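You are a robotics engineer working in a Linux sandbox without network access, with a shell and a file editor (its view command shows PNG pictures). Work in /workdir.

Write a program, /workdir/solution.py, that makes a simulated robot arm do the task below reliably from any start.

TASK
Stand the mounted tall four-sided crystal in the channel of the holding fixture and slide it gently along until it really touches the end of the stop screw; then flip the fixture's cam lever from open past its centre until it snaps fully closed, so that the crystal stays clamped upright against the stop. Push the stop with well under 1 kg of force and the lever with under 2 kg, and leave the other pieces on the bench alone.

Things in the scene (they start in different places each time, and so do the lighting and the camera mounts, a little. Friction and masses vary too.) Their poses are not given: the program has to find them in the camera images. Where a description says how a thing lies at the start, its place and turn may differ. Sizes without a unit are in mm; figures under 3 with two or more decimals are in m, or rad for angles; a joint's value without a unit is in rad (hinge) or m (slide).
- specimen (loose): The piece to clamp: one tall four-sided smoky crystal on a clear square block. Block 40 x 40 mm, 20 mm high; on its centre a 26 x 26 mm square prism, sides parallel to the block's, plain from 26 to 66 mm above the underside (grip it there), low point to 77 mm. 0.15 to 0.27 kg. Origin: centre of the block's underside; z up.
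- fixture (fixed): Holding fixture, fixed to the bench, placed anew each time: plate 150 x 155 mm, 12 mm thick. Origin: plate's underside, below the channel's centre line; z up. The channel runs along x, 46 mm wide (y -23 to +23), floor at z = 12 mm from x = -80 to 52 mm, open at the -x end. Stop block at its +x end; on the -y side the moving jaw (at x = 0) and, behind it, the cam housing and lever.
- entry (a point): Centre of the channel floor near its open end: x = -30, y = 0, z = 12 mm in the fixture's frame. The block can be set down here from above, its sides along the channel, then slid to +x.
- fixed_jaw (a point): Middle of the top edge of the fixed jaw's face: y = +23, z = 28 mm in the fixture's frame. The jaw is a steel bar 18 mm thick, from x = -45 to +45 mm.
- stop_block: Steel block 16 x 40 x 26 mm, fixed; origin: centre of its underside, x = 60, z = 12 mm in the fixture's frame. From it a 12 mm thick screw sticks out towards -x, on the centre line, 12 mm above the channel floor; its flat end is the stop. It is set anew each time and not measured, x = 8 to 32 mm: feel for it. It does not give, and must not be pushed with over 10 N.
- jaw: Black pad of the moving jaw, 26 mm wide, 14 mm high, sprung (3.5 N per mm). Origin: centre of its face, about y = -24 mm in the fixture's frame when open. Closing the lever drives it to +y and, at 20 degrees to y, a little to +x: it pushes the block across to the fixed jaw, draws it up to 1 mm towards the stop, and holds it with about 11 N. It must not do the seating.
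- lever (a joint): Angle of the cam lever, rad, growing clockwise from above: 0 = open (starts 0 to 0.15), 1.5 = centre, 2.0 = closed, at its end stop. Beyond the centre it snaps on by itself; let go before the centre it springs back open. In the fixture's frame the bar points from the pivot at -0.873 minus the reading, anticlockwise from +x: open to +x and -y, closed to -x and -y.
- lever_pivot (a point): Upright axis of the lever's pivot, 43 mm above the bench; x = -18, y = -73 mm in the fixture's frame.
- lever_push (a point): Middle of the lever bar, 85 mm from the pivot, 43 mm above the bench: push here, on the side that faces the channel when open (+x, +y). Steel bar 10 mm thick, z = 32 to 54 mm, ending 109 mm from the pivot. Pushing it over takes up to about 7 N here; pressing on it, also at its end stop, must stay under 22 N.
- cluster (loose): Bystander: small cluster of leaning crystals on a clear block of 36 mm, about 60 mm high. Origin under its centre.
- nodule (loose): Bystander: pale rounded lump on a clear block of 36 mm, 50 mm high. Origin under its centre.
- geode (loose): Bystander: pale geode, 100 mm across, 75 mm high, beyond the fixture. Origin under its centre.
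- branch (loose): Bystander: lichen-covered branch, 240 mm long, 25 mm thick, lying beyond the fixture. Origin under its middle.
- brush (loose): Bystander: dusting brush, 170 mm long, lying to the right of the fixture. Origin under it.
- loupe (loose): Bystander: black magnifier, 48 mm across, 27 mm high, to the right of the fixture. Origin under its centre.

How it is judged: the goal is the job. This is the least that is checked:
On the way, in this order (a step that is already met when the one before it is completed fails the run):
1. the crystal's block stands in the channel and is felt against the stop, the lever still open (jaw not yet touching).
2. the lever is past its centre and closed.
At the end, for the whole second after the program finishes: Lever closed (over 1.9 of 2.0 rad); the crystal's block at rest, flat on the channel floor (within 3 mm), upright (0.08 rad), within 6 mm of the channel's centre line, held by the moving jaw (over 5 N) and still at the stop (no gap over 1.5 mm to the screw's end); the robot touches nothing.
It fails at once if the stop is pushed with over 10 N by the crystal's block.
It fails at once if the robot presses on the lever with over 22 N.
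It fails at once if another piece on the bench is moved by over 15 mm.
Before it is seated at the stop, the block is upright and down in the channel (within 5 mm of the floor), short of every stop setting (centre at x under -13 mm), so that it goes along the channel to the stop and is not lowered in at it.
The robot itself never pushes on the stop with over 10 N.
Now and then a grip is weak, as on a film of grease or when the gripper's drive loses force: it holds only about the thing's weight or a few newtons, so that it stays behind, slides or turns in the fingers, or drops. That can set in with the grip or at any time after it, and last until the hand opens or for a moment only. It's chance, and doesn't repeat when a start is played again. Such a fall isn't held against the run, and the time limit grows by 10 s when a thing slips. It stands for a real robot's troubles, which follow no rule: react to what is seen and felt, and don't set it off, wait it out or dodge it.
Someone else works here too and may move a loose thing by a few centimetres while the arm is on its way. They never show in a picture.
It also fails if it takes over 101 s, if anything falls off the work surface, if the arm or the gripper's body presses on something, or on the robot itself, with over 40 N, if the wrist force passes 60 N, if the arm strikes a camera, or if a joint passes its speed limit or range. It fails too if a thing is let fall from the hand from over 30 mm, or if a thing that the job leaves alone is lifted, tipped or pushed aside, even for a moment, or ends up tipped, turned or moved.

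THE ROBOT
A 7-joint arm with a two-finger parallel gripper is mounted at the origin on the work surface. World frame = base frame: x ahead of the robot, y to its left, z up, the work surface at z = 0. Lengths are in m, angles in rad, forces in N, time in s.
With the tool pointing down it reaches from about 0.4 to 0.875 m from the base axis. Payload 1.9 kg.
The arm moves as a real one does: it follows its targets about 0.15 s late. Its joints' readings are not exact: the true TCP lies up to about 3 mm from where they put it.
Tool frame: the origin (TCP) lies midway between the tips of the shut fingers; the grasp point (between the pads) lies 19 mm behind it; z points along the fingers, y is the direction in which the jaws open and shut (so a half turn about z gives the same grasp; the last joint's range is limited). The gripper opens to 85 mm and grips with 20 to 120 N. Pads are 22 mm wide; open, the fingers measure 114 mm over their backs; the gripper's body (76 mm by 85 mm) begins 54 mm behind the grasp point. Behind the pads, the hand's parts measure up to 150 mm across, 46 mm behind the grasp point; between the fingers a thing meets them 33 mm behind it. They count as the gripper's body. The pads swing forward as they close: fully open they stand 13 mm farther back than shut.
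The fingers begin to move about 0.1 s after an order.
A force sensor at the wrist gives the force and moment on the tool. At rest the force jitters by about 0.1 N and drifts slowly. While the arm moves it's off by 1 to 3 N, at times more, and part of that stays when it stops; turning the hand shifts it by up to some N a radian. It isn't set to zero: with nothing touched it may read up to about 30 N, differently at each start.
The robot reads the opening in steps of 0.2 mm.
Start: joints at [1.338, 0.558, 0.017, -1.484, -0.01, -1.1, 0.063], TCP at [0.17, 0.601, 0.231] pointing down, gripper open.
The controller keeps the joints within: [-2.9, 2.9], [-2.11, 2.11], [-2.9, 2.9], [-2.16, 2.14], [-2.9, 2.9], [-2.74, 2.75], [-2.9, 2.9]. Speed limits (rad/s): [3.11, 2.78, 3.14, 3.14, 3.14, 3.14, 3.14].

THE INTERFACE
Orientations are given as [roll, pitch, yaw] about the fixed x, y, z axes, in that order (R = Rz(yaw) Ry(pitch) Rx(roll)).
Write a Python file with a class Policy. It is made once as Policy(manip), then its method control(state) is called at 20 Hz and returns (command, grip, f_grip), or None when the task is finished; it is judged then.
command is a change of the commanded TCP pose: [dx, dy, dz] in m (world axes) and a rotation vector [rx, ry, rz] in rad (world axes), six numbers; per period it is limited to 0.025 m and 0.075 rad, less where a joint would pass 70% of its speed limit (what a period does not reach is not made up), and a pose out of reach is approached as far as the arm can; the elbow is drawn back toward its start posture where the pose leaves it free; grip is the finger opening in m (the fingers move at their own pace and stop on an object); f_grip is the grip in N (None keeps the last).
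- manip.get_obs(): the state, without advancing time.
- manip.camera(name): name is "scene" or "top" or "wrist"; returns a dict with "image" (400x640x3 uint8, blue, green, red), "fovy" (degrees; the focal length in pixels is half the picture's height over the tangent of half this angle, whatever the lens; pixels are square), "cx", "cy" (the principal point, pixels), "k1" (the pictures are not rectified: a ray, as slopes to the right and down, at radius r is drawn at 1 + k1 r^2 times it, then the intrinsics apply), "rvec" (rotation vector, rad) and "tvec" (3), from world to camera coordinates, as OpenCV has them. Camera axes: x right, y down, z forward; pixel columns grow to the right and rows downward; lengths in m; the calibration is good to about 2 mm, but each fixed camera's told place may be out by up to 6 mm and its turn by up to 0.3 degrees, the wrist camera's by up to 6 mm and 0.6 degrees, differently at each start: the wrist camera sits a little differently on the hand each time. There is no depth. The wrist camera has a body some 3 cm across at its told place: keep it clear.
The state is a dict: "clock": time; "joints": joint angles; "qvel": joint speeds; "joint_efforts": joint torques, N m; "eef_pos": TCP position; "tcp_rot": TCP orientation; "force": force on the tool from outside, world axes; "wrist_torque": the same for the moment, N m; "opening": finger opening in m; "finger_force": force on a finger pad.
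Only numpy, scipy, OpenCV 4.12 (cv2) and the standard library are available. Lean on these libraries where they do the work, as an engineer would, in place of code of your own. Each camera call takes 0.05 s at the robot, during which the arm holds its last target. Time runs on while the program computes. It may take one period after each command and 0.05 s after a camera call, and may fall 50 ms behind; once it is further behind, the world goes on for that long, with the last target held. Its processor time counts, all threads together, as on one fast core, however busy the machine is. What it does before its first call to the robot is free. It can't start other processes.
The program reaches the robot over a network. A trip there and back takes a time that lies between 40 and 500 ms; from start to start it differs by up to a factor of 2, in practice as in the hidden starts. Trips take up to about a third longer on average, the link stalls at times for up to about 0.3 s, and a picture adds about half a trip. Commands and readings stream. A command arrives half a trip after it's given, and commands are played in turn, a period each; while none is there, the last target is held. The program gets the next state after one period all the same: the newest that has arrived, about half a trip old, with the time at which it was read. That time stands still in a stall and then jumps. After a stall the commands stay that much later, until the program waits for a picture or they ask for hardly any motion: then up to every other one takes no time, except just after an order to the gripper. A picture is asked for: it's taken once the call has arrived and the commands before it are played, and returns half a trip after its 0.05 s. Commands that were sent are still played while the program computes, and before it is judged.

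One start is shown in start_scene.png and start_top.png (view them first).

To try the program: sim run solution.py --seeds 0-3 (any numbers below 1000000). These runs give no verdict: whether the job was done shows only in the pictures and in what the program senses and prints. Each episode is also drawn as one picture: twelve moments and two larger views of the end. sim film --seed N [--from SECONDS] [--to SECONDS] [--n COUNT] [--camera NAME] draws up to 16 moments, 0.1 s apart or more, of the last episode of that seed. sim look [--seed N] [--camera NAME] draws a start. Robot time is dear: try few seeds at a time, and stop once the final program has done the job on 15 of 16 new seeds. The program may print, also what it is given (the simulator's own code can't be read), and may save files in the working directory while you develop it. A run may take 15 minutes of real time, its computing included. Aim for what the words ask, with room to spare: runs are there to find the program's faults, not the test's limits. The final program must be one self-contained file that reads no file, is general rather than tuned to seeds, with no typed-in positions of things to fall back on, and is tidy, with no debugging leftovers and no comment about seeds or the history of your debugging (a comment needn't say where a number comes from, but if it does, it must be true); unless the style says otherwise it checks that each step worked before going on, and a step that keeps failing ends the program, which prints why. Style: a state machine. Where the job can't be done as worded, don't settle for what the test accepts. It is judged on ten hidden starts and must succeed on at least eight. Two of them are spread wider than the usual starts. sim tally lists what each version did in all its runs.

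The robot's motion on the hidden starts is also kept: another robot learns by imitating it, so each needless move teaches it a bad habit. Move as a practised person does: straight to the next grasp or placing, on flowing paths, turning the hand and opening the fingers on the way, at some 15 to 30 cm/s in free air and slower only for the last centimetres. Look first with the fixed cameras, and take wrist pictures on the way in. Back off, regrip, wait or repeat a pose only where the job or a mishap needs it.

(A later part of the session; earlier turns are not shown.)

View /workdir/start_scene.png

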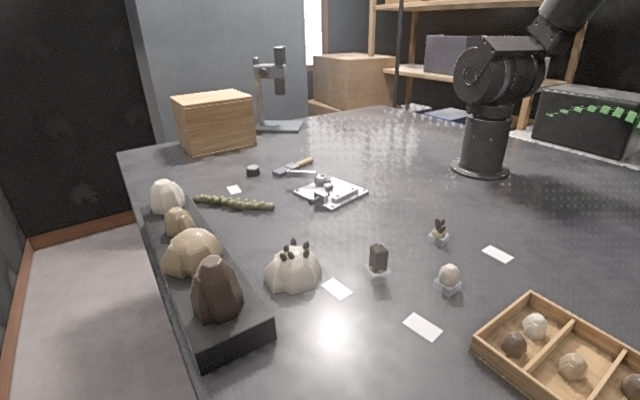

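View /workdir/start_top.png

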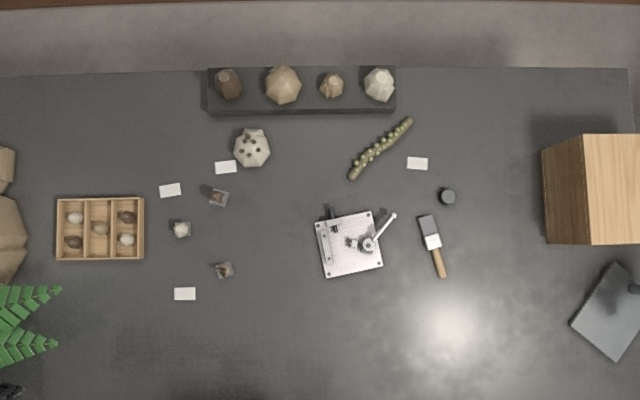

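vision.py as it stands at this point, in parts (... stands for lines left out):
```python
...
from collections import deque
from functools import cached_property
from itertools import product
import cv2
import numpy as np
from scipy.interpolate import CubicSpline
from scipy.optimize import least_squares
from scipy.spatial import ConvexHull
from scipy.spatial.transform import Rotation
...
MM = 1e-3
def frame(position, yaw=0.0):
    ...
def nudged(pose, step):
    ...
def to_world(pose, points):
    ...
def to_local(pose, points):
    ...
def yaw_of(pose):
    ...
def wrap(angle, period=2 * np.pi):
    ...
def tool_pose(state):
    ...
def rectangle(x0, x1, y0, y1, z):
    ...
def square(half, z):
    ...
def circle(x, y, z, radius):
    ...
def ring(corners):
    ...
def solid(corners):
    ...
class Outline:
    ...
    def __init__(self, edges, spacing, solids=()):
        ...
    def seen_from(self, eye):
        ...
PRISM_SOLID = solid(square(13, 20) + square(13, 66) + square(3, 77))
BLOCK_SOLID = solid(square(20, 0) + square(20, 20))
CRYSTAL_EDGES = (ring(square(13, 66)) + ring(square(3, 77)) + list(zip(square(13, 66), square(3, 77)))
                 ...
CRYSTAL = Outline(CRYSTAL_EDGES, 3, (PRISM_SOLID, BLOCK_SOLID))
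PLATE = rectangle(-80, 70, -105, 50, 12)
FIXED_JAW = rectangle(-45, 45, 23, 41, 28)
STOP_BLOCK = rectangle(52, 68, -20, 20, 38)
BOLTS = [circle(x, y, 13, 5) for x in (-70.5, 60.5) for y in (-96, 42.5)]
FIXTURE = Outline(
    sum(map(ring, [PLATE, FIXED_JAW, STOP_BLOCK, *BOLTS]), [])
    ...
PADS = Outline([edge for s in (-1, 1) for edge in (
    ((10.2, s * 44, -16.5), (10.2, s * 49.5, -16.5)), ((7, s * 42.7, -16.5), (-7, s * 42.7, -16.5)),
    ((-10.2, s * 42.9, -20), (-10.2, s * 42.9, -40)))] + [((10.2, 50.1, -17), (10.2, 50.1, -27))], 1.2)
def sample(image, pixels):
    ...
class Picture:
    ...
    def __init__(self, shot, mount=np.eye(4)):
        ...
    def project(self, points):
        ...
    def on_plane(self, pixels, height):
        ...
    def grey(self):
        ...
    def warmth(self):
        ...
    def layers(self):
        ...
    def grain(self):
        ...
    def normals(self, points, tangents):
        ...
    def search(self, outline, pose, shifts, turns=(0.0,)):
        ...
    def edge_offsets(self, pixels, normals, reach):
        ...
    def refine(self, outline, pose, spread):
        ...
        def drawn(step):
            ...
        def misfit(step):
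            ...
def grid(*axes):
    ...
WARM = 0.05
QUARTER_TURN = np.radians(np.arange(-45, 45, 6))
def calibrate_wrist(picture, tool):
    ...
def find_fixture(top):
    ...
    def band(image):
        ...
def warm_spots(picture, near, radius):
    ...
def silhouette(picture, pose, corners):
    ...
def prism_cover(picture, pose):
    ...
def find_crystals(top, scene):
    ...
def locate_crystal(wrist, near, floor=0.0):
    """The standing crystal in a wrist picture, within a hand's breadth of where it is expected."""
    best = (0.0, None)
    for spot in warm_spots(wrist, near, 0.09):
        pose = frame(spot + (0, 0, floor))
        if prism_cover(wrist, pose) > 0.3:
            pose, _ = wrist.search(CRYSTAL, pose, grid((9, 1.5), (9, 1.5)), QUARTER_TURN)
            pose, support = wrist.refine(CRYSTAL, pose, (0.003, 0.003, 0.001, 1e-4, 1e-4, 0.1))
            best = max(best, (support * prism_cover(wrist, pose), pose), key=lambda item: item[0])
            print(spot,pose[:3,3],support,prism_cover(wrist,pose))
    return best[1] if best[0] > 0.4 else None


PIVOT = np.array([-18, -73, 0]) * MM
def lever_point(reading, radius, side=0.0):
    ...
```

```bash
cd /workdir; cat > exp_tail.py <<'E'
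import pickle
DT=.05
class Policy:
    def __init__(s,m):
        s.m=m; s.g=s.run(); s.log=[]; s.pics=[]; s.grip=.085; s.f=50; s.tag=''; s.mount=np.eye(4)
    def to(s,q):
        q=np.array(q,float);d=q-s.q;s.q=q
        yield np.r_[d[:3],0,0,d[3]]
    def move(s,*legs,ease=9):
        pts=[s.q]
        for q,v in legs:
            a=pts[-1];q=np.array(q,float);n=max(1,int(np.ceil(max(np.linalg.norm((q-a)[:3])/v,abs(q-a)[3]/1.1)/DT)))
            pts+=list(np.linspace(a,q,n+1)[1:])
        w=np.hanning(ease+2)[1:-1];w/=w.sum()
        st=np.array([np.convolve(c,w) for c in np.diff(pts,axis=0).T]).T
        for d in st: yield from s.to(s.q+d)
    def wait(s,n):
        for i in range(n): yield np.zeros(6)
    def pic(s,n='wrist'):
        d=s.m.camera(n);d['st']=s.m.get_obs();d['q']=getattr(s,'q',None);d['tag']=s.tag;s.pics.append(d);s.st=d['st']
        return Picture(d,s.mount if n=='wrist' else np.eye(4))
    def F(s,n=4): return np.mean([l[0]['force'] for l in s.log[-n:]],0)
    def run(s):
        top=s.pic('top');sc=s.pic('scene');w=s.pic()
        s.q=np.r_[s.st['eef_pos'],s.st['tcp_rot'][2]]
        s.mount=calibrate_wrist(w,tool_pose(s.st));fx=find_fixture(top);c=find_crystals(top,sc)[0][1]
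        yaw=wrap(yaw_of(c),np.pi/2);s.grip=.06;s.tag='go'
        yield from s.move(([*c[:2,3],.115,yaw],.28))
        c=locate_crystal(s.pic(),c[:3,3]);yaw+=wrap(yaw_of(c)-yaw,np.pi/2);s.tag='down'
        yield from s.move(([*c[:2,3],.08,yaw],.12),([*c[:2,3],.033,yaw],.1))
        s.grip=0;s.tag='close'
        yield from s.wait(24)
        s.pic();s.tag='carry'
        e=to_world(fx,[-.036,0,0]);fy=yaw_of(fx)
        yield from s.move(([*c[:2,3],.11,yaw],.15),([*e[:2],.11,fy],.25),([*e[:2],.08,fy],.12))
        yield from s.wait(4)
        w=s.pic();f,_=w.search(FIXTURE,fx,grid((16,1.3),(16,1.3)),[-.012,0,.012]);fx,su=w.refine(FIXTURE,f,(.003,.003,.004,1e-4,1e-4,.02));print(fx[:3,3],su)
        e=to_world(fx,[-.036,0,0]);fy=yaw_of(fx);s.tag='lower'
        yield from s.move(([*e[:2],.055,fy],.08),([*e[:2],.048,fy],.02))
        yield from s.wait(16);f0=s.F();s.tag='floor'
        for i in range(80):
            yield from s.to(s.q-[0,0,.0001,0])
            if (s.F(2)-f0)[2]>3: break
        s.tag='hold'
        yield from s.wait(30)
        s.tag='relieve'
        yield from s.move((s.q+[0,0,.002,0],.01),ease=3)
        yield from s.wait(14);s.pic()
        u=np.r_[fx[:3,0],0];s.tag='slide'
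        yield from s.move((s.q+u*.021,.02))
        yield from s.wait(14);f0=s.F();s.pic();s.tag='creep'
        for i in range(300):
            yield from s.to(s.q+u*.0001)
            if (f0-s.F(2))@u[:3]>2.5: break
        s.tag='hold2'
        yield from s.wait(30);s.pic()
        s.grip=.05;s.tag='open'
        yield from s.wait(16);s.pic();s.tag='tolever'
        yield from s.move((s.q+[0,0,.06,0],.15))
        s.grip=0
        L=lambda a,z,sd:[*to_world(fx,lever_point(a,.083,sd))[:2],z,fy]
        yield from s.move((L(0,.1,.035),.2),(L(0,.036,.035),.12))
        s.pic();s.tag='lever'
        yield from s.move(*[(L(a,.036,.018),.08) for a in np.linspace(0,1.7,18)])
        yield from s.wait(14);s.pic();s.tag='away'
        yield from s.move((s.q+[0,0,.09,0],.15));s.pic()
        print(s.mount)
        pickle.dump((s.pics,s.log,fx,s.mount),open('/workdir/data/exp.pkl','wb'))
    def control(s,st):
        s.st=st
        c=next(s.g,None)
        if c is None: return None
        s.log.append((st,s.q.copy(),s.tag))
        return c,s.grip,s.f
E
sed -i 's/(0.003, 0.003, 0.001, 1e-4, 1e-4, 0.1)/(0.003, 0.003, 1e-6, 1e-6, 1e-6, 0.1)/' vision.py
cat vision.py exp_tail.py > exp.py; sim run exp.py --seeds 0; cat > t4.py <<'E'
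import pickle,cv2,numpy as np
p,l,fx,m=pickle.load(open('data/exp.pkl','rb'))
im=[x['image'] for x in p[3:]];im+=[im[0]*0]*(12-len(im))
cv2.imwrite('m.png',np.vstack([np.hstack(im[i:i+3]) for i in range(0,12,3)]))
np.set_printoptions(precision=2,suppress=True,linewidth=200)
for i,(st,q,t) in enumerate(l):
  if t not in('go',) and i%(2 if t in('floor','creep','hold','hold2','close') else 3)==0: print(t,round(st['clock'],2),(q[:3]-fx[:3,3]*[1,1,0])@fx[:3,:3]*1e3,(st['eef_pos']-fx[:3,3]*[1,1,0])@fx[:3,:3]*1e3,(st['force']-l[0][0]['force'])@fx[:3,:3],(st['wrist_torque']-l[0][0]['wrist_torque'])@fx[:3,:3],round(st['opening']*1e3,1),round(st['finger_force'],1))
E
python3 t4.py
```

View /workdir/m.png

```text
seed 0: ran (37.19 s, 0.8 s of it while the program computed)
  peaks (forces smoothed over 0.04 s; joint_speed as a share of its limit): {'wrist_N': 16.89, 'joint_speed': 0.18}
  printed:
    [0.62421345 0.32557172 0.        ] [ 6.26234655e-01  3.24758801e-01 -1.45150682e-08] 0.8526315789473684 0.8685532008576907
    [0.63721671 0.40414143 0.        ] [6.31204806e-01 4.14240386e-01 1.71460408e-10] 0.48704663212435234 0.6400555408490456
    [ 0.57042804  0.07757069 -0.00059721] 0.7289377289377289
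    [[ 9.99983618e-01 -5.52622813e-03 -1.49150211e-03 -2.41408987e-03]
     [ 5.52622053e-03  9.99984730e-01 -9.21489277e-06 -3.92988981e-03]
     [ 1.49153026e-03  9.72372208e-07  9.99998888e-01  1.62067196e-04]
     [ 0.00000000e+00  0.00000000e+00  0.00000000e+00  1.00000000e+00]]
seed 0 drawn, picture: /workdir/pics/film_18_0.png
1 run
down 4.03 [ 45.85 248.01 114.91] [  0.1  266.23 125.43] [-0.69 -0.13  1.01] [-0.05  0.1   0.06] 60.1 0.0
down 4.69 [ 45.02 248.27 111.37] [ 45.93 247.97 116.14] [ 0.05 -0.76  0.28] [-0.07  0.12  0.07] 60.1 0.0
down 4.83 [ 42.36 249.11  99.91] [ 45.84 248.16 115.31] [ 0.33 -0.91 -0.22] [-0.07  0.11  0.07] 60.1 0.0
down 4.98 [ 39.28 250.09  85.1 ] [ 45.48 249.71 114.27] [ 0.58 -0.55 -0.11] [-0.05  0.11  0.06] 60.1 0.0
down 5.12 [ 37.87 250.54  70.64] [ 47.29 251.9  111.3 ] [-0.59 -0.72  0.03] [-0.05  0.1   0.06] 60.1 0.0
down 5.28 [ 37.75 250.58  56.51] [ 42.96 250.87  97.71] [ 1.04 -1.17 -0.31] [-0.05  0.11  0.06] 60.1 0.0
down 5.43 [ 37.75 250.58  42.91] [ 39.37 251.    81.87] [ 0.19 -0.66 -0.26] [-0.06  0.12  0.07] 60.1 0.0
down 5.58 [ 37.75 250.58  34.54] [ 38.03 251.06  67.68] [-0.22 -0.64  0.6 ] [-0.06  0.12  0.06] 60.1 0.0
down 5.74 [ 37.75 250.58  33.01] [ 37.97 250.88  53.12] [ 0.85 -0.97  0.94] [-0.05  0.12  0.08] 60.1 0.0
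close 5.83 [ 37.75 250.58  33.01] [ 37.83 250.72  44.85] [ 0.83 -1.08 -0.49] [-0.06  0.12  0.08] 60.1 0.0
close 5.92 [ 37.75 250.58  33.01] [ 37.62 250.54  38.16] [ 0.95 -0.61  0.68] [-0.07  0.12  0.05] 60.1 0.0
close 6.04 [ 37.75 250.58  33.01] [ 37.52 250.51  33.7 ] [ 0.58 -0.57 -0.11] [-0.06  0.12  0.07] 60.1 0.0
close 6.13 [ 37.75 250.58  33.01] [ 37.65 250.59  32.68] [ 0.14 -0.52 -0.4 ] [-0.04  0.11  0.07] 58.5 0.0
close 6.21 [ 37.75 250.58  33.01] [ 37.55 250.55  32.04] [ 0.28 -0.74 -0.11] [-0.05  0.11  0.06] 48.0 0.0
close 6.33 [ 37.75 250.58  33.01] [ 37.25 250.31  30.98] [ 0.17 -0.81  0.28] [-0.04  0.11  0.06] 30.6 0.0
close 6.43 [ 37.75 250.58  33.01] [ 37.25 250.19  30.76] [-2.86 -1.86  9.75] [-0.17  0.73  0.07] 25.5 49.4
close 6.53 [ 37.75 250.58  33.01] [ 37.2  250.2   30.75] [-1.33 -1.32  8.58] [-0.04  0.44  0.06] 25.5 49.2
close 6.64 [ 37.75 250.58  33.01] [ 37.22 250.2   30.78] [-1.25 -1.26  8.42] [-0.02  0.43  0.07] 25.5 49.2
close 6.72 [ 37.75 250.58  33.01] [ 37.19 250.2   30.76] [-1.16 -1.24  8.43] [-0.03  0.43  0.06] 25.5 49.2
close 6.83 [ 37.75 250.58  33.01] [ 37.21 250.18  30.78] [-1.68 -1.02  8.47] [-0.03  0.44  0.06] 25.5 49.2
close 6.94 [ 37.75 250.58  33.01] [ 37.21 250.2   30.78] [-1.4  -1.12  8.28] [-0.04  0.45  0.06] 25.5 49.2
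carry 7.43 [ 37.75 250.58  35.29] [ 37.21 250.21  30.78] [-1.24 -1.2   8.09] [-0.05  0.4   0.06] 25.5 49.2
carry 7.62 [ 37.75 250.58  47.76] [ 37.23 250.21  30.8 ] [-1.41 -1.15  8.15] [-0.05  0.44  0.06] 25.5 49.2
carry 7.78 [ 37.75 250.58  68.01] [ 37.16 250.25  30.84] [ 0.67 -0.38  3.26] [0.05 0.04 0.04] 25.5 48.7
carry 7.93 [ 37.68 250.35  88.87] [ 37.66 250.89  34.52] [ 0.72  0.92 -2.58] [-0.01  0.06  0.06] 25.5 49.1
carry 8.08 [ 35.34 241.89 104.92] [ 35.84 249.44  50.05] [ 0.52  0.16 -2.25] [-0.04  0.1   0.06] 25.5 49.1
carry 8.23 [ 27.77 214.48 109.87] [ 34.34 248.37  71.09] [-0.16 -0.74 -1.47] [-0.08  0.15  0.06] 25.5 49.1
carry 8.36 [ 17.92 178.84 110.  ] [ 36.17 249.02  89.48] [ 0.35 -1.78 -1.67] [-0.01  0.08  0.08] 25.5 49.1
carry 8.53 [  8.   142.96 110.  ] [ 36.77 238.39 109.01] [ 0.73  1.67 -2.03] [0.07 0.08 0.07] 25.5 49.2
carry 8.68 [ -1.91 107.09 110.  ] [ 28.28 210.08 112.46] [ 1.07 -1.18 -3.08] [-0.03  0.09  0.07] 25.5 49.2
carry 8.8 [-11.83  71.22 110.  ] [ 20.52 180.89 113.29] [ 1.27  0.06 -2.87] [-0.06  0.11  0.06] 25.5 49.1
carry 8.97 [-21.68  35.58 109.89] [  9.25 139.01 113.45] [ 0.3  -1.88 -0.73] [-0.06  0.1   0.06] 25.5 49.2
carry 9.11 [-29.26   8.16 105.64] [  0.56 106.91 113.4 ] [-0.79 -0.98 -2.13] [-0.06  0.11  0.05] 25.5 49.2
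carry 9.28 [-31.59  -0.3   92.53] [-10.87  64.63 113.35] [ 0.85 -0.88 -2.42] [-0.07  0.11  0.07] 25.5 49.2
carry 9.41 [-31.66  -0.52  81.96] [-18.47  34.85 113.11] [-0.45 -1.12 -0.03] [-0.11  0.13  0.06] 25.5 49.2
carry 9.57 [-31.66  -0.52  80.  ] [-25.34   7.33 107.74] [ 0.57 -1.4  -3.12] [-0.14  0.16  0.05] 25.5 49.2
carry 9.73 [-31.66  -0.52  80.  ] [-27.83   0.34  95.74] [ 0.41 -0.75 -2.23] [-0.08  0.1   0.06] 25.5 49.1
lower 10.33 [-31.72  -0.52  79.62] [-31.03   0.17  80.09] [ 0.72 -0.5  -2.44] [-0.05  0.09  0.05] 25.5 49.2
lower 10.43 [-32.48  -0.42  75.26] [-30.98  -0.71  80.26] [ 0.53 -0.64 -2.21] [-0.07  0.09  0.06] 25.5 49.2
lower 10.62 [-34.13  -0.23  65.76] [-31.28  -0.14  80.33] [ 0.39 -0.39 -2.03] [-0.07  0.1   0.04] 25.5 49.2
lower 10.78 [-35.55  -0.06  56.87] [-31.65  -0.06  78.25] [-0.26 -1.04 -1.84] [-0.05  0.09  0.05] 25.5 49.2
lower 10.91 [-35.99  -0.    52.05] [-32.7   -0.1   73.86] [ 1.31 -0.75 -2.05] [-0.06  0.09  0.05] 25.5 49.2
lower 11.07 [-36.    -0.    49.33] [-34.44   0.09  63.81] [ 0.13 -0.34 -3.06] [-0.07  0.1   0.06] 25.5 49.2
lower 11.22 [-36.    -0.    48.11] [-35.99   0.1   55.64] [ 0.33 -0.22 -2.31] [-0.05  0.1   0.05] 25.5 49.2
lower 11.38 [-36.  -0.  48.] [-36.07   0.18  51.41] [ 0.01 -0.62 -2.24] [-0.06  0.1   0.05] 25.5 49.2
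lower 11.5 [-36.  -0.  48.] [-35.88   0.22  49.63] [ 0.25 -0.39 -3.05] [-0.06  0.1   0.07] 25.5 49.2
lower 11.67 [-36.  -0.  48.] [-35.95   0.23  48.27] [ 0.22 -0.64 -1.96] [-0.07  0.1   0.05] 25.5 49.2
lower 11.82 [-36.  -0.  48.] [-36.13   0.14  48.07] [ 0.56 -0.39 -1.93] [-0.06  0.09  0.06] 25.5 49.2
lower 11.97 [-36.  -0.  48.] [-36.33   0.12  47.98] [ 0.56 -0.24 -2.32] [-0.05  0.08  0.05] 25.5 49.2
lower 12.12 [-36.  -0.  48.] [-36.54   0.03  47.84] [ 0.78 -0.37 -2.3 ] [-0.06  0.09  0.05] 25.5 49.2
floor 12.18 [-36.   -0.   47.9] [-36.63   0.01  47.78] [ 0.57 -0.3  -2.19] [-0.06  0.1   0.05] 25.5 49.2
floor 12.28 [-36.   -0.   47.7] [-36.77  -0.03  47.72] [ 0.48 -0.43 -2.36] [-0.05  0.08  0.06] 25.5 49.2
floor 12.36 [-36.   -0.   47.5] [-36.84  -0.06  47.68] [ 0.57 -0.29 -2.48] [-0.04  0.09  0.05] 25.5 49.2
floor 12.46 [-36.   -0.   47.3] [-36.96  -0.1   47.62] [ 0.15 -0.17 -2.22] [-0.05  0.09  0.05] 25.5 49.2
floor 12.58 [-36.   -0.   47.1] [-37.12  -0.15  47.5 ] [ 0.59 -0.17 -2.22] [-0.05  0.08  0.05] 25.5 49.2
floor 12.68 [-36.   -0.   46.9] [-37.3   -0.2   47.32] [ 0.42 -0.35 -2.3 ] [-0.05  0.09  0.05] 25.5 49.2
floor 12.75 [-36.   -0.   46.7] [-37.43  -0.21  47.12] [ 0.18 -0.39 -1.95] [-0.05  0.09  0.04] 25.5 49.2
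floor 12.88 [-36.   -0.   46.5] [-37.66  -0.27  46.83] [ 0.39 -0.11 -2.07] [-0.04  0.08  0.04] 25.5 49.2
floor 12.97 [-36.   -0.   46.3] [-37.82  -0.35  46.62] [ 0.71 -0.43 -2.02] [-0.06  0.07  0.05] 25.5 49.2
floor 13.07 [-36.   -0.   46.1] [-38.    -0.39  46.4 ] [ 0.86 -0.35 -2.31] [-0.05  0.07  0.05] 25.5 49.2
floor 13.18 [-36.   -0.   45.9] [-38.01  -0.39  46.17] [-0.32 -0.41 -2.27] [-0.08  0.16  0.06] 25.5 49.2
floor 13.28 [-36.   -0.   45.7] [-36.37   0.08  46.45] [ 0.36 -0.81 -2.45] [-0.08  0.08  0.06] 25.5 49.2
floor 13.38 [-36.   -0.   45.5] [-36.09   0.19  46.34] [ 0.23 -0.57 -2.39] [-0.07  0.09  0.05] 25.5 49.2
floor 13.48 [-36.   -0.   45.3] [-36.07   0.19  46.09] [-0.27 -0.3  -2.24] [-0.07  0.11  0.06] 25.5 49.2
floor 13.55 [-36.   -0.   45.1] [-36.04   0.17  45.93] [-0.04 -0.36 -2.24] [-0.05  0.12  0.06] 25.5 49.2
floor 13.65 [-36.   -0.   44.9] [-35.98   0.2   45.78] [ 0.  -0.4 -2.3] [-0.06  0.1   0.06] 25.5 49.2
floor 13.78 [-36.   -0.   44.7] [-35.93   0.24  45.55] [ 0.2  -0.35 -2.07] [-0.06  0.09  0.06] 25.5 49.2
floor 13.86 [-36.   -0.   44.5] [-35.91   0.24  45.42] [-0.03 -0.64 -2.24] [-0.06  0.09  0.05] 25.5 49.2
floor 13.98 [-36.   -0.   44.3] [-35.93   0.21  45.14] [ 0.02 -0.41 -1.82] [-0.05  0.1   0.05] 25.5 49.2
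floor 14.07 [-36.   -0.   44.1] [-35.92   0.22  44.97] [ 0.22 -0.27 -2.09] [-0.05  0.1   0.06] 25.5 49.2
floor 14.18 [-36.   -0.   43.9] [-35.89   0.22  44.78] [-0.   -0.16 -2.1 ] [-0.06  0.11  0.05] 25.5 49.2
floor 14.28 [-36.   -0.   43.7] [-35.9    0.22  44.58] [ 0.15 -0.44 -2.03] [-0.05  0.1   0.05] 25.5 49.2
floor 14.36 [-36.   -0.   43.5] [-35.92   0.22  44.4 ] [ 0.05 -0.48 -2.26] [-0.05  0.11  0.06] 25.5 49.2
floor 14.47 [-36.   -0.   43.3] [-35.9    0.23  44.17] [ 0.25 -0.52 -2.06] [-0.05  0.11  0.05] 25.5 49.2
floor 14.57 [-36.   -0.   43.1] [-35.9    0.23  43.99] [ 0.21 -0.58 -1.95] [-0.05  0.1   0.06] 25.5 49.2
floor 14.68 [-36.   -0.   42.9] [-35.91   0.22  43.77] [ 0.11 -0.35 -2.29] [-0.05  0.11  0.05] 25.5 49.2
floor 14.78 [-36.   -0.   42.7] [-35.89   0.22  43.59] [ 0.17 -0.41 -2.11] [-0.07  0.1   0.05] 25.5 49.2
floor 14.88 [-36.   -0.   42.5] [-35.91   0.22  43.4 ] [ 0.32 -0.6  -2.32] [-0.07  0.09  0.04] 25.5 49.2
floor 14.98 [-36.   -0.   42.3] [-35.91   0.23  43.19] [ 0.13 -0.4  -2.25] [-0.05  0.1   0.05] 25.5 49.2
floor 15.06 [-36.   -0.   42.1] [-35.89   0.22  43.03] [ 0.22 -0.16 -2.14] [-0.07  0.1   0.05] 25.5 49.2
floor 15.16 [-36.   -0.   41.9] [-35.9    0.21  42.81] [-0.16 -0.44  0.26] [-0.02  0.18  0.05] 25.5 49.5
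hold 15.28 [-36.   -0.   41.8] [-35.87   0.21  42.77] [-0.85 -0.38  4.5 ] [0.06 0.39 0.07] 25.5 50.1
hold 15.38 [-36.   -0.   41.8] [-35.84   0.18  42.75] [-1.79 -0.47  8.48] [0.14 0.56 0.07] 25.5 50.7
hold 15.47 [-36.   -0.   41.8] [-35.82   0.17  42.74] [-2.69 -0.45 11.61] [0.2  0.75 0.08] 25.5 51.1
hold 15.57 [-36.   -0.   41.8] [-35.8    0.17  42.73] [-3.4  -0.31 14.53] [0.24 0.89 0.07] 25.5 51.5
hold 15.68 [-36.   -0.   41.8] [-35.79   0.17  42.74] [-3.5  -0.44 15.36] [0.25 0.93 0.08] 25.5 51.6
hold 15.78 [-36.   -0.   41.8] [-35.78   0.17  42.73] [-3.83 -0.37 15.07] [0.25 0.94 0.08] 25.5 51.6
hold 15.88 [-36.   -0.   41.8] [-35.78   0.18  42.74] [-3.67 -0.47 15.29] [0.25 0.96 0.09] 25.5 51.6
hold 15.98 [-36.   -0.   41.8] [-35.8    0.16  42.72] [-3.81 -0.2  15.41] [0.25 0.98 0.08] 25.5 51.6
hold 16.06 [-36.   -0.   41.8] [-35.8    0.16  42.73] [-3.76 -0.44 15.4 ] [0.25 0.99 0.08] 25.5 51.6
hold 16.18 [-36.   -0.   41.8] [-35.79   0.15  42.72] [-4.17 -0.47 15.62] [0.25 1.01 0.08] 25.5 51.6
hold 16.28 [-36.   -0.   41.8] [-35.8    0.15  42.74] [-4.32 -0.28 15.54] [0.25 1.01 0.09] 25.5 51.6
hold 16.34 [-36.   -0.   41.8] [-35.8    0.16  42.73] [-4.04 -0.47 15.63] [0.24 1.04 0.08] 25.5 51.6
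hold 16.46 [-36.   -0.   41.8] [-35.78   0.15  42.74] [-4.11 -0.52 15.89] [0.25 1.04 0.08] 25.5 51.7
hold 16.57 [-36.   -0.   41.8] [-35.79   0.17  42.73] [-4.33 -0.35 15.84] [0.24 1.06 0.08] 25.5 51.7
hold 16.68 [-36.   -0.   41.8] [-35.77   0.17  42.73] [-4.29 -0.4  16.06] [0.24 1.07 0.09] 25.5 51.7
relieve 16.77 [-36.   -0.   41.9] [-35.79   0.17  42.72] [-4.49 -0.58 16.04] [0.24 1.07 0.09] 25.5 51.7
relieve 16.93 [-36.  -0.  43.] [-35.78   0.14  42.72] [-4.37 -0.4  16.28] [0.23 1.1  0.09] 25.5 51.7
relieve 17.07 [-36.   -0.   43.8] [-35.78   0.17  42.73] [-4.5  -0.55 15.8 ] [0.23 1.11 0.09] 25.5 51.7
relieve 17.23 [-36.   -0.   43.8] [-35.78   0.18  42.74] [-4.5  -0.78 13.35] [0.18 1.09 0.09] 25.5 51.5
relieve 17.38 [-36.   -0.   43.8] [-35.77   0.18  42.76] [-4.35 -0.73 10.33] [0.12 1.11 0.09] 25.5 51.0
relieve 17.51 [-36.   -0.   43.8] [-35.79   0.16  42.75] [-4.2  -0.98  8.85] [0.09 1.06 0.08] 25.5 50.7
relieve 17.68 [-36.   -0.   43.8] [-35.78   0.16  42.75] [-4.19 -0.71  7.49] [0.07 1.01 0.08] 25.5 50.5
slide 17.82 [-35.98  -0.    43.8 ] [-35.8    0.19  42.76] [-3.52 -0.92  6.45] [0.04 0.96 0.09] 25.5 50.4
slide 18.34 [-35.31  -0.    43.8 ] [-35.72   0.2   42.79] [-2.81 -1.26  2.28] [-0.08  0.78  0.1 ] 25.5 49.8
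slide 18.5 [-33.12  -0.    43.8 ] [-35.16   0.39  42.96] [ 0.25 -0.87 -1.97] [-0.07  0.1   0.04] 25.5 49.2
slide 18.66 [-30.27  -0.    43.8 ] [-35.68   0.27  42.98] [ 0.5  -0.45 -2.49] [-0.06  0.1   0.04] 25.5 49.2
slide 18.81 [-27.41  -0.    43.8 ] [-35.18   0.45  43.36] [ 0.48  0.07 -2.01] [-0.06  0.1   0.04] 25.5 49.2
slide 18.93 [-24.55  -0.    43.8 ] [-33.37   1.08  44.3 ] [ 0.63 -0.24 -2.69] [-0.05  0.1   0.05] 25.5 49.2
slide 19.07 [-21.68  -0.    43.8 ] [-30.44   2.04  45.79] [ 0.02 -0.9  -2.58] [-0.07  0.09  0.06] 25.5 49.2
slide 19.23 [-18.82  -0.    43.8 ] [-27.74   1.99  45.47] [-0.15  0.18 -1.85] [-0.04  0.08  0.06] 25.5 49.3
slide 19.4 [-16.27  -0.    43.8 ] [-24.83   0.16  44.39] [ 0.08 -0.92 -2.95] [-0.07  0.11  0.04] 25.5 49.3
slide 19.56 [-15.1  -0.   43.8] [-21.66  -0.91  44.14] [ 0.81 -0.58 -2.1 ] [-0.05  0.08  0.05] 25.5 49.3
slide 19.68 [-15.   -0.   43.8] [-19.27  -0.14  44.  ] [ 0.03 -0.   -2.32] [-0.04  0.1   0.05] 25.5 49.3
slide 19.86 [-15.   -0.   43.8] [-16.34   0.02  43.86] [ 0.23 -0.68 -2.33] [-0.05  0.09  0.06] 25.5 49.3
slide 20.01 [-15.   -0.   43.8] [-15.13   0.09  43.8 ] [ 0.18 -0.25 -2.36] [-0.05  0.09  0.05] 25.5 49.3
slide 20.15 [-15.   -0.   43.8] [-14.94   0.16  43.83] [ 0.51 -0.41 -1.91] [-0.05  0.1   0.04] 25.5 49.3
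slide 20.28 [-15.   -0.   43.8] [-14.94   0.24  43.82] [ 0.1  -0.42 -2.04] [-0.05  0.09  0.06] 25.5 49.3
creep 20.82 [-14.8  -0.   43.8] [-14.9    0.24  43.8 ] [ 0.5  -0.23 -2.11] [-0.05  0.09  0.05] 25.5 49.3
creep 20.95 [-14.6  -0.   43.8] [-14.9    0.22  43.81] [ 0.44 -0.09 -2.03] [-0.05  0.1   0.05] 25.5 49.3
creep 21.05 [-14.4  -0.   43.8] [-14.9    0.23  43.8 ] [ 0.42 -0.26 -2.06] [-0.05  0.09  0.05] 25.5 49.3
creep 21.14 [-14.2  -0.   43.8] [-14.92   0.24  43.79] [ 0.27 -0.17 -1.99] [-0.06  0.09  0.04] 25.5 49.3
creep 21.21 [-14.   -0.   43.8] [-14.89   0.26  43.81] [ 0.31 -0.3  -2.18] [-0.05  0.09  0.06] 25.5 49.3
creep 21.35 [-13.8  -0.   43.8] [-14.9    0.36  43.77] [ 0.31 -0.28 -2.12] [-0.04  0.1   0.06] 25.5 49.3
creep 21.44 [-13.6  -0.   43.8] [-14.43   0.56  44.09] [ 0.03  0.01 -1.88] [-0.04  0.1   0.05] 25.5 49.3
creep 21.52 [-13.4  -0.   43.8] [-13.7    0.48  44.32] [ 0.14  0.24 -2.39] [-0.04  0.09  0.05] 25.5 49.3
creep 21.64 [-13.2  -0.   43.8] [-13.51   0.09  44.14] [ 0.34 -0.03 -2.58] [-0.04  0.1   0.06] 25.5 49.3
creep 21.76 [-13.   -0.   43.8] [-13.65   0.    43.74] [ 0.31  0.13 -2.14] [-0.04  0.1   0.05] 25.5 49.3
creep 21.85 [-12.8  -0.   43.8] [-13.62   0.07  43.7 ] [ 0.73 -0.15 -2.  ] [-0.04  0.08  0.05] 25.5 49.3
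creep 21.96 [-12.6  -0.   43.8] [-13.32   0.17  43.81] [ 0.55  0.14 -2.23] [-0.04  0.09  0.05] 25.5 49.3
creep 22.06 [-12.4  -0.   43.8] [-12.96   0.25  43.85] [ 0.3  -0.18 -2.06] [-0.05  0.1   0.06] 25.5 49.3
creep 22.15 [-12.2  -0.   43.8] [-12.97   0.2   43.85] [-0.01 -0.17 -2.43] [-0.05  0.1   0.05] 25.5 49.3
creep 22.15 [-12.   -0.   43.8] [-12.97   0.2   43.85] [-0.01 -0.17 -2.43] [-0.05  0.1   0.05] 25.5 49.3
creep 22.35 [-11.8  -0.   43.8] [-12.5    0.26  43.84] [ 0.22  0.13 -2.35] [-0.06  0.1   0.06] 25.5 49.3
creep 22.45 [-11.6  -0.   43.8] [-12.26   0.24  43.85] [ 0.39 -0.1  -2.13] [-0.04  0.09  0.06] 25.5 49.3
creep 22.56 [-11.4  -0.   43.8] [-12.34   0.21  43.85] [ 0.34 -0.5  -2.19] [-0.05  0.1   0.05] 25.5 49.3
creep 22.66 [-11.2  -0.   43.8] [-12.08   0.21  43.87] [ 0.23 -0.41 -2.23] [-0.06  0.1   0.05] 25.5 49.3
creep 22.76 [-11.   -0.   43.8] [-11.74   0.24  43.84] [ 0.01 -0.29 -2.06] [-0.05  0.09  0.05] 25.5 49.3
creep 22.86 [-10.8  -0.   43.8] [-11.35   0.25  43.86] [ 0.97  0.05 -2.23] [-0.02  0.06  0.05] 25.5 49.3
creep 22.96 [-10.6  -0.   43.8] [-11.39   0.2   43.82] [-0.05  0.01 -2.29] [-0.05  0.09  0.05] 25.5 49.3
creep 23.06 [-10.4  -0.   43.8] [-11.08   0.21  43.85] [ 0.12 -0.67 -1.92] [-0.06  0.09  0.04] 25.5 49.3
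creep 23.12 [-10.2  -0.   43.8] [-10.91   0.24  43.85] [ 0.18 -0.55 -1.76] [-0.06  0.09  0.04] 25.5 49.3
creep 23.25 [-10.   -0.   43.8] [-10.62   0.26  43.86] [ 0.57 -0.24 -2.02] [-0.04  0.07  0.06] 25.5 49.3
creep 23.33 [-9.8 -0.  43.8] [-10.71   0.23  43.84] [ 0.19 -0.18 -2.18] [-0.05  0.1   0.06] 25.5 49.3
creep 23.44 [-9.6 -0.  43.8] [-10.49   0.22  43.83] [-0.39  0.08 -2.05] [-0.03  0.19  0.06] 25.5 49.3
creep 23.56 [-9.4 -0.  43.8] [-10.48   0.23  43.8 ] [-0.99 -0.37 -1.21] [-0.05  0.37  0.05] 25.5 49.3
creep 23.65 [-9.2 -0.  43.8] [-10.43   0.21  43.79] [-2.23 -0.62 -0.76] [-0.03  0.55  0.05] 25.5 49.4
hold2 23.74 [-9.1 -0.  43.8] [-10.4    0.22  43.77] [-3.12 -0.47  0.24] [-0.07  0.78  0.06] 25.5 49.5
hold2 23.85 [-9.1 -0.  43.8] [-10.36   0.22  43.75] [-4.67 -0.45  1.35] [-0.08  1.07  0.05] 25.5 49.7
hold2 23.96 [-9.1 -0.  43.8] [-10.33   0.24  43.73] [-5.45 -0.3   2.2 ] [-0.08  1.28  0.06] 25.5 49.8
hold2 24.06 [-9.1 -0.  43.8] [-10.32   0.21  43.68] [-6.23 -0.57  2.06] [-0.09  1.38  0.04] 25.5 49.8
hold2 24.06 [-9.1 -0.  43.8] [-10.32   0.21  43.68] [-6.23 -0.57  2.06] [-0.09  1.38  0.04] 25.5 49.8
hold2 24.06 [-9.1 -0.  43.8] [-10.32   0.21  43.68] [-6.23 -0.57  2.06] [-0.09  1.38  0.04] 25.5 49.8
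hold2 24.35 [-9.1 -0.  43.8] [-10.31   0.23  43.66] [-6.36 -0.6   2.57] [-0.11  1.44  0.03] 25.5 49.8
hold2 24.43 [-9.1 -0.  43.8] [-10.3    0.23  43.65] [-6.42 -0.72  2.89] [-0.11  1.44  0.04] 25.5 49.8
hold2 24.5 [-9.1 -0.  43.8] [-10.29   0.23  43.64] [-6.83 -0.45  2.69] [-0.02  1.49  0.05] 25.5 49.9
hold2 24.63 [-9.1 -0.  43.8] [-10.31   0.2   43.66] [-6.72  0.29  2.45] [0.05 1.49 0.05] 25.5 50.0
hold2 24.75 [-9.1 -0.  43.8] [-10.31   0.18  43.66] [-6.89  0.13  2.76] [0.04 1.5  0.06] 25.5 50.0
hold2 24.84 [-9.1 -0.  43.8] [-10.29   0.19  43.66] [-6.62  0.27  3.04] [0.03 1.52 0.05] 25.5 50.0
hold2 24.96 [-9.1 -0.  43.8] [-10.3    0.18  43.66] [-7.26  0.01  2.82] [-0.    1.55  0.05] 25.5 50.0
hold2 25.02 [-9.1 -0.  43.8] [-10.28   0.19  43.67] [-7.05  0.16  3.11] [-0.01  1.54  0.04] 25.5 50.0
hold2 25.12 [-9.1 -0.  43.8] [-10.28   0.18  43.65] [-6.91 -0.27  3.01] [-0.03  1.54  0.05] 25.5 50.0
open 25.73 [-9.1 -0.  43.8] [-10.27   0.2   43.66] [-7.01 -0.27  3.16] [-0.03  1.55  0.05] 25.5 50.0
open 25.78 [-9.1 -0.  43.8] [-10.31   0.19  43.65] [-6.77  0.02  3.02] [-0.03  1.54  0.04] 25.5 50.0
open 26.04 [-9.1 -0.  43.8] [-9.29  0.43 44.01] [ 0.18 -0.81  0.53] [-0.06  0.1   0.06] 38.7 0.0
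open 26.14 [-9.1 -0.  43.8] [-9.15  0.48 44.05] [ 0.42 -0.33 -0.03] [-0.05  0.09  0.04] 49.9 0.0
open 26.31 [-9.1 -0.  43.8] [-9.06  0.11 44.05] [ 0.18 -0.26 -0.38] [-0.03  0.11  0.05] 49.9 0.0
tolever 26.89 [-9.1 -0.  44.6] [-8.21 -0.35 44.1 ] [ 0.19 -0.56 -0.1 ] [-0.08  0.1   0.05] 49.9 0.0
tolever 26.92 [-9.1  -0.   53.75] [-8.24 -0.12 44.07] [ 0.2  -0.37 -0.26] [-0.06  0.1   0.05] 49.9 0.0
tolever 27.21 [-9.1 -0.  73.8] [-8.28  0.42 43.97] [ 0.1  -0.41 -0.19] [-0.06  0.09  0.06] 49.9 0.0
tolever 27.34 [-9.1  -0.   93.85] [-8.27  0.4  43.97] [ 0.45 -0.36  0.1 ] [-0.06  0.1   0.05] 49.9 0.0
tolever 27.49 [ -9.1   -0.   102.99] [-9.61  0.13 45.13] [0.46 0.29 0.  ] [-0.06  0.08  0.05] 49.9 0.0
tolever 27.66 [ -9.    -0.16 103.79] [-10.72   0.58  63.03] [ 0.38  0.31 -0.03] [-0.06  0.09  0.05] 49.9 0.0
tolever 27.76 [ -5.4   -5.92 103.6 ] [-9.19  1.6  79.37] [0.   0.41 0.93] [-0.06  0.08  0.06] 49.9 0.0
tolever 27.94 [  6.26 -24.61 102.98] [ -7.9    0.79 100.34] [-0.04 -1.33  0.57] [-0.07  0.11  0.05] 49.9 0.0
tolever 28.08 [ 21.43 -48.91 102.17] [ -8.45   0.17 103.7 ] [ 0.85 -0.41 -0.25] [-0.06  0.1   0.06] 42.9 0.0
tolever 28.21 [ 36.7  -73.36 101.36] [ -7.18  -0.3  104.73] [-0.59  1.12 -0.24] [0.   0.13 0.04] 24.2 0.0
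tolever 28.4 [ 51.42 -96.94  99.95] [  6.26 -22.4  106.34] [-0.56 -0.36  1.28] [-0.01  0.12  0.07] 0.0 0.0
tolever 28.42 [  60.49 -111.45   92.37] [  7.81 -25.54 106.12] [-1.55 -0.9   1.45] [-0.05  0.12  0.05] 0.0 0.0
tolever 28.71 [  62.15 -114.11   76.73] [ 36.24 -74.57 103.1 ] [ 0.99 -0.7   0.41] [-0.1   0.04  0.06] 0.0 0.0
tolever 28.86 [  62.15 -114.11   59.27] [ 41.55 -83.6  101.39] [-0.48  0.07 -0.07] [-0.02  0.14  0.06] 0.0 0.0
tolever 29.01 [  62.15 -114.11   43.72] [ 51.57 -94.85 101.21] [ 1.42 -0.09  1.34] [-0.03  0.09  0.05] 0.0 0.0
tolever 29.16 [  62.15 -114.11   36.62] [  58.82 -110.64   92.36] [ 2.13 -1.71  1.03] [-0.09  0.08  0.05] 0.0 0.0
lever 29.31 [  62.1  -114.15   36.  ] [  62.45 -114.31   77.31] [-0.91 -1.09  1.04] [-0.07  0.09  0.06] 0.0 0.0
lever 30.0 [  60.26 -115.7    36.  ] [  62.62 -113.73   36.25] [ 0.27 -0.19 -0.19] [-0.05  0.09  0.05] 0.0 0.0
lever 30.15 [  54.36 -120.7    36.  ] [  62.42 -114.1    36.13] [ 0.25 -0.51  0.33] [-0.06  0.09  0.05] 0.0 0.0
lever 30.15 [  47.51 -127.15   36.  ] [  62.42 -114.1    36.13] [ 0.25 -0.51  0.33] [-0.06  0.09  0.05] 0.0 0.0
lever 30.47 [  41.46 -133.34   36.  ] [  59.94 -115.35   34.71] [ 0.65 -0.39 -0.12] [-0.05  0.08  0.05] 0.0 0.0
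lever 30.61 [  35.14 -138.98   36.  ] [  57.85 -116.59   33.51] [ 0.69 -0.43 -0.22] [-0.04  0.07  0.05] 0.0 0.0
lever 30.77 [  28.28 -143.95   36.  ] [  51.67 -121.48   34.02] [-0.41  0.26  0.03] [-0.06  0.09  0.05] 0.0 0.0
lever 30.93 [  20.97 -148.22   36.  ] [  45.9  -127.56   35.69] [ 0.41 -0.67  0.35] [-0.03  0.08  0.05] -0.0 0.1
lever 31.02 [  13.27 -151.73   36.  ] [  42.23 -130.98   35.82] [ 1.7   2.62 -1.16] [ 0.45 -0.11  0.04] -0.0 1.2
lever 31.21 [   5.25 -154.46   36.  ] [  34.1  -138.88   35.92] [ 2.45  3.67 -0.44] [ 0.68 -0.29  0.02] -0.0 1.8
lever 31.37 [  -3.   -156.37   36.  ] [  26.7  -144.37   36.03] [ 2.76  3.99 -1.16] [ 0.77 -0.45  0.02] -0.0 2.2
lever 31.51 [ -11.4  -157.46   36.  ] [  19.96 -148.16   36.11] [ 3.57  4.62 -0.67] [ 0.81 -0.6   0.02] -0.0 2.4
lever 31.67 [ -19.86 -157.69   36.  ] [  12.13 -151.56   36.18] [ 5.91  4.85 -1.74] [ 0.87 -0.83  0.02] -0.0 2.8
lever 31.82 [ -28.31 -157.08   36.  ] [   4.36 -154.09   36.25] [ 6.95  4.79 -1.85] [ 0.87 -0.95  0.04] -0.0 3.0
lever 31.82 [ -36.65 -155.63   36.  ] [   4.36 -154.09   36.25] [ 6.95  4.79 -1.85] [ 0.87 -0.95  0.04] -0.0 3.0
lever 32.1 [ -44.81 -153.36   36.  ] [ -10.36 -156.89   36.58] [ 8.44  4.93 -0.12] [ 0.88 -1.4  -0.04] 0.0 3.8
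lever 32.27 [ -52.7  -150.28   36.  ] [ -19.51 -158.69   36.84] [9.21 3.31 1.22] [ 0.68 -1.47 -0.03] 0.0 3.8
lever 32.42 [ -60.24 -146.43   36.  ] [ -28.6  -160.35   36.94] [8.41 1.48 1.9 ] [ 0.42 -1.39 -0.02] 0.0 3.5
lever 32.54 [ -67.36 -141.85   36.  ] [ -35.24 -159.87   36.94] [8.17 1.79 2.29] [ 0.36 -1.31 -0.02] 0.0 3.2
lever 32.73 [ -73.78 -136.8    36.  ] [ -45.52 -157.13   36.86] [7.76 0.7  2.26] [ 0.13 -1.12 -0.01] 0.0 2.7
lever 32.88 [ -77.57 -133.48   36.  ] [ -53.67 -153.91   36.77] [ 6.45 -0.78  0.32] [ 0.01 -0.91 -0.02] 0.0 2.2
lever 33.01 [ -78.25 -132.86   36.  ] [ -61.03 -150.23   36.61] [ 3.78 -1.04  0.61] [-0.08 -0.57  0.01] -0.0 1.4
lever 33.16 [ -78.25 -132.86   36.  ] [ -69.31 -143.39   36.17] [ 2.49 -0.18  0.59] [-0.13 -0.08  0.03] -0.0 0.5
lever 33.32 [ -78.25 -132.86   36.  ] [ -75.67 -136.28   35.95] [ 0.77 -0.23  0.25] [-0.04  0.09  0.04] 0.0 0.0
lever 33.42 [ -78.25 -132.86   36.  ] [ -77.59 -133.59   36.05] [ 0.3  -0.35  0.46] [-0.06  0.1   0.05] 0.0 0.0
lever 33.62 [ -78.25 -132.86   36.  ] [ -78.21 -132.64   36.08] [ 0.37 -0.31 -0.31] [-0.05  0.09  0.05] 0.0 0.0
away 33.75 [ -78.25 -132.86   36.13] [ -78.32 -132.72   36.14] [ 0.51 -0.53 -0.24] [-0.07  0.09  0.05] 0.0 0.0
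away 34.39 [ -78.25 -132.86   41.02] [ -78.68 -132.66   36.32] [ 0.31 -0.49  0.09] [-0.07  0.09  0.05] 0.0 0.0
away 34.59 [ -78.25 -132.86   56.9 ] [ -78.69 -132.64   36.33] [ 0.32 -0.56 -0.03] [-0.06  0.1   0.04] 0.0 0.0
away 34.7 [ -78.25 -132.86   77.53] [ -78.68 -132.6    36.32] [ 0.5  -0.39  0.13] [-0.06  0.09  0.05] 0.0 0.0
away 34.9 [ -78.25 -132.86   98.3 ] [ -80.38 -132.97   37.08] [-0.49  0.12 -0.36] [-0.06  0.08  0.05] 0.0 0.0
away 35.04 [ -78.25 -132.86  116.81] [ -82.36 -132.66   47.77] [ 0.66 -0.13 -1.21] [-0.05  0.09  0.06] 0.0 0.0
away 35.19 [ -78.25 -132.86  125.25] [ -79.29 -131.67   69.58] [ 0.78 -0.68  0.67] [-0.05  0.09  0.05] 0.0 0.0
```

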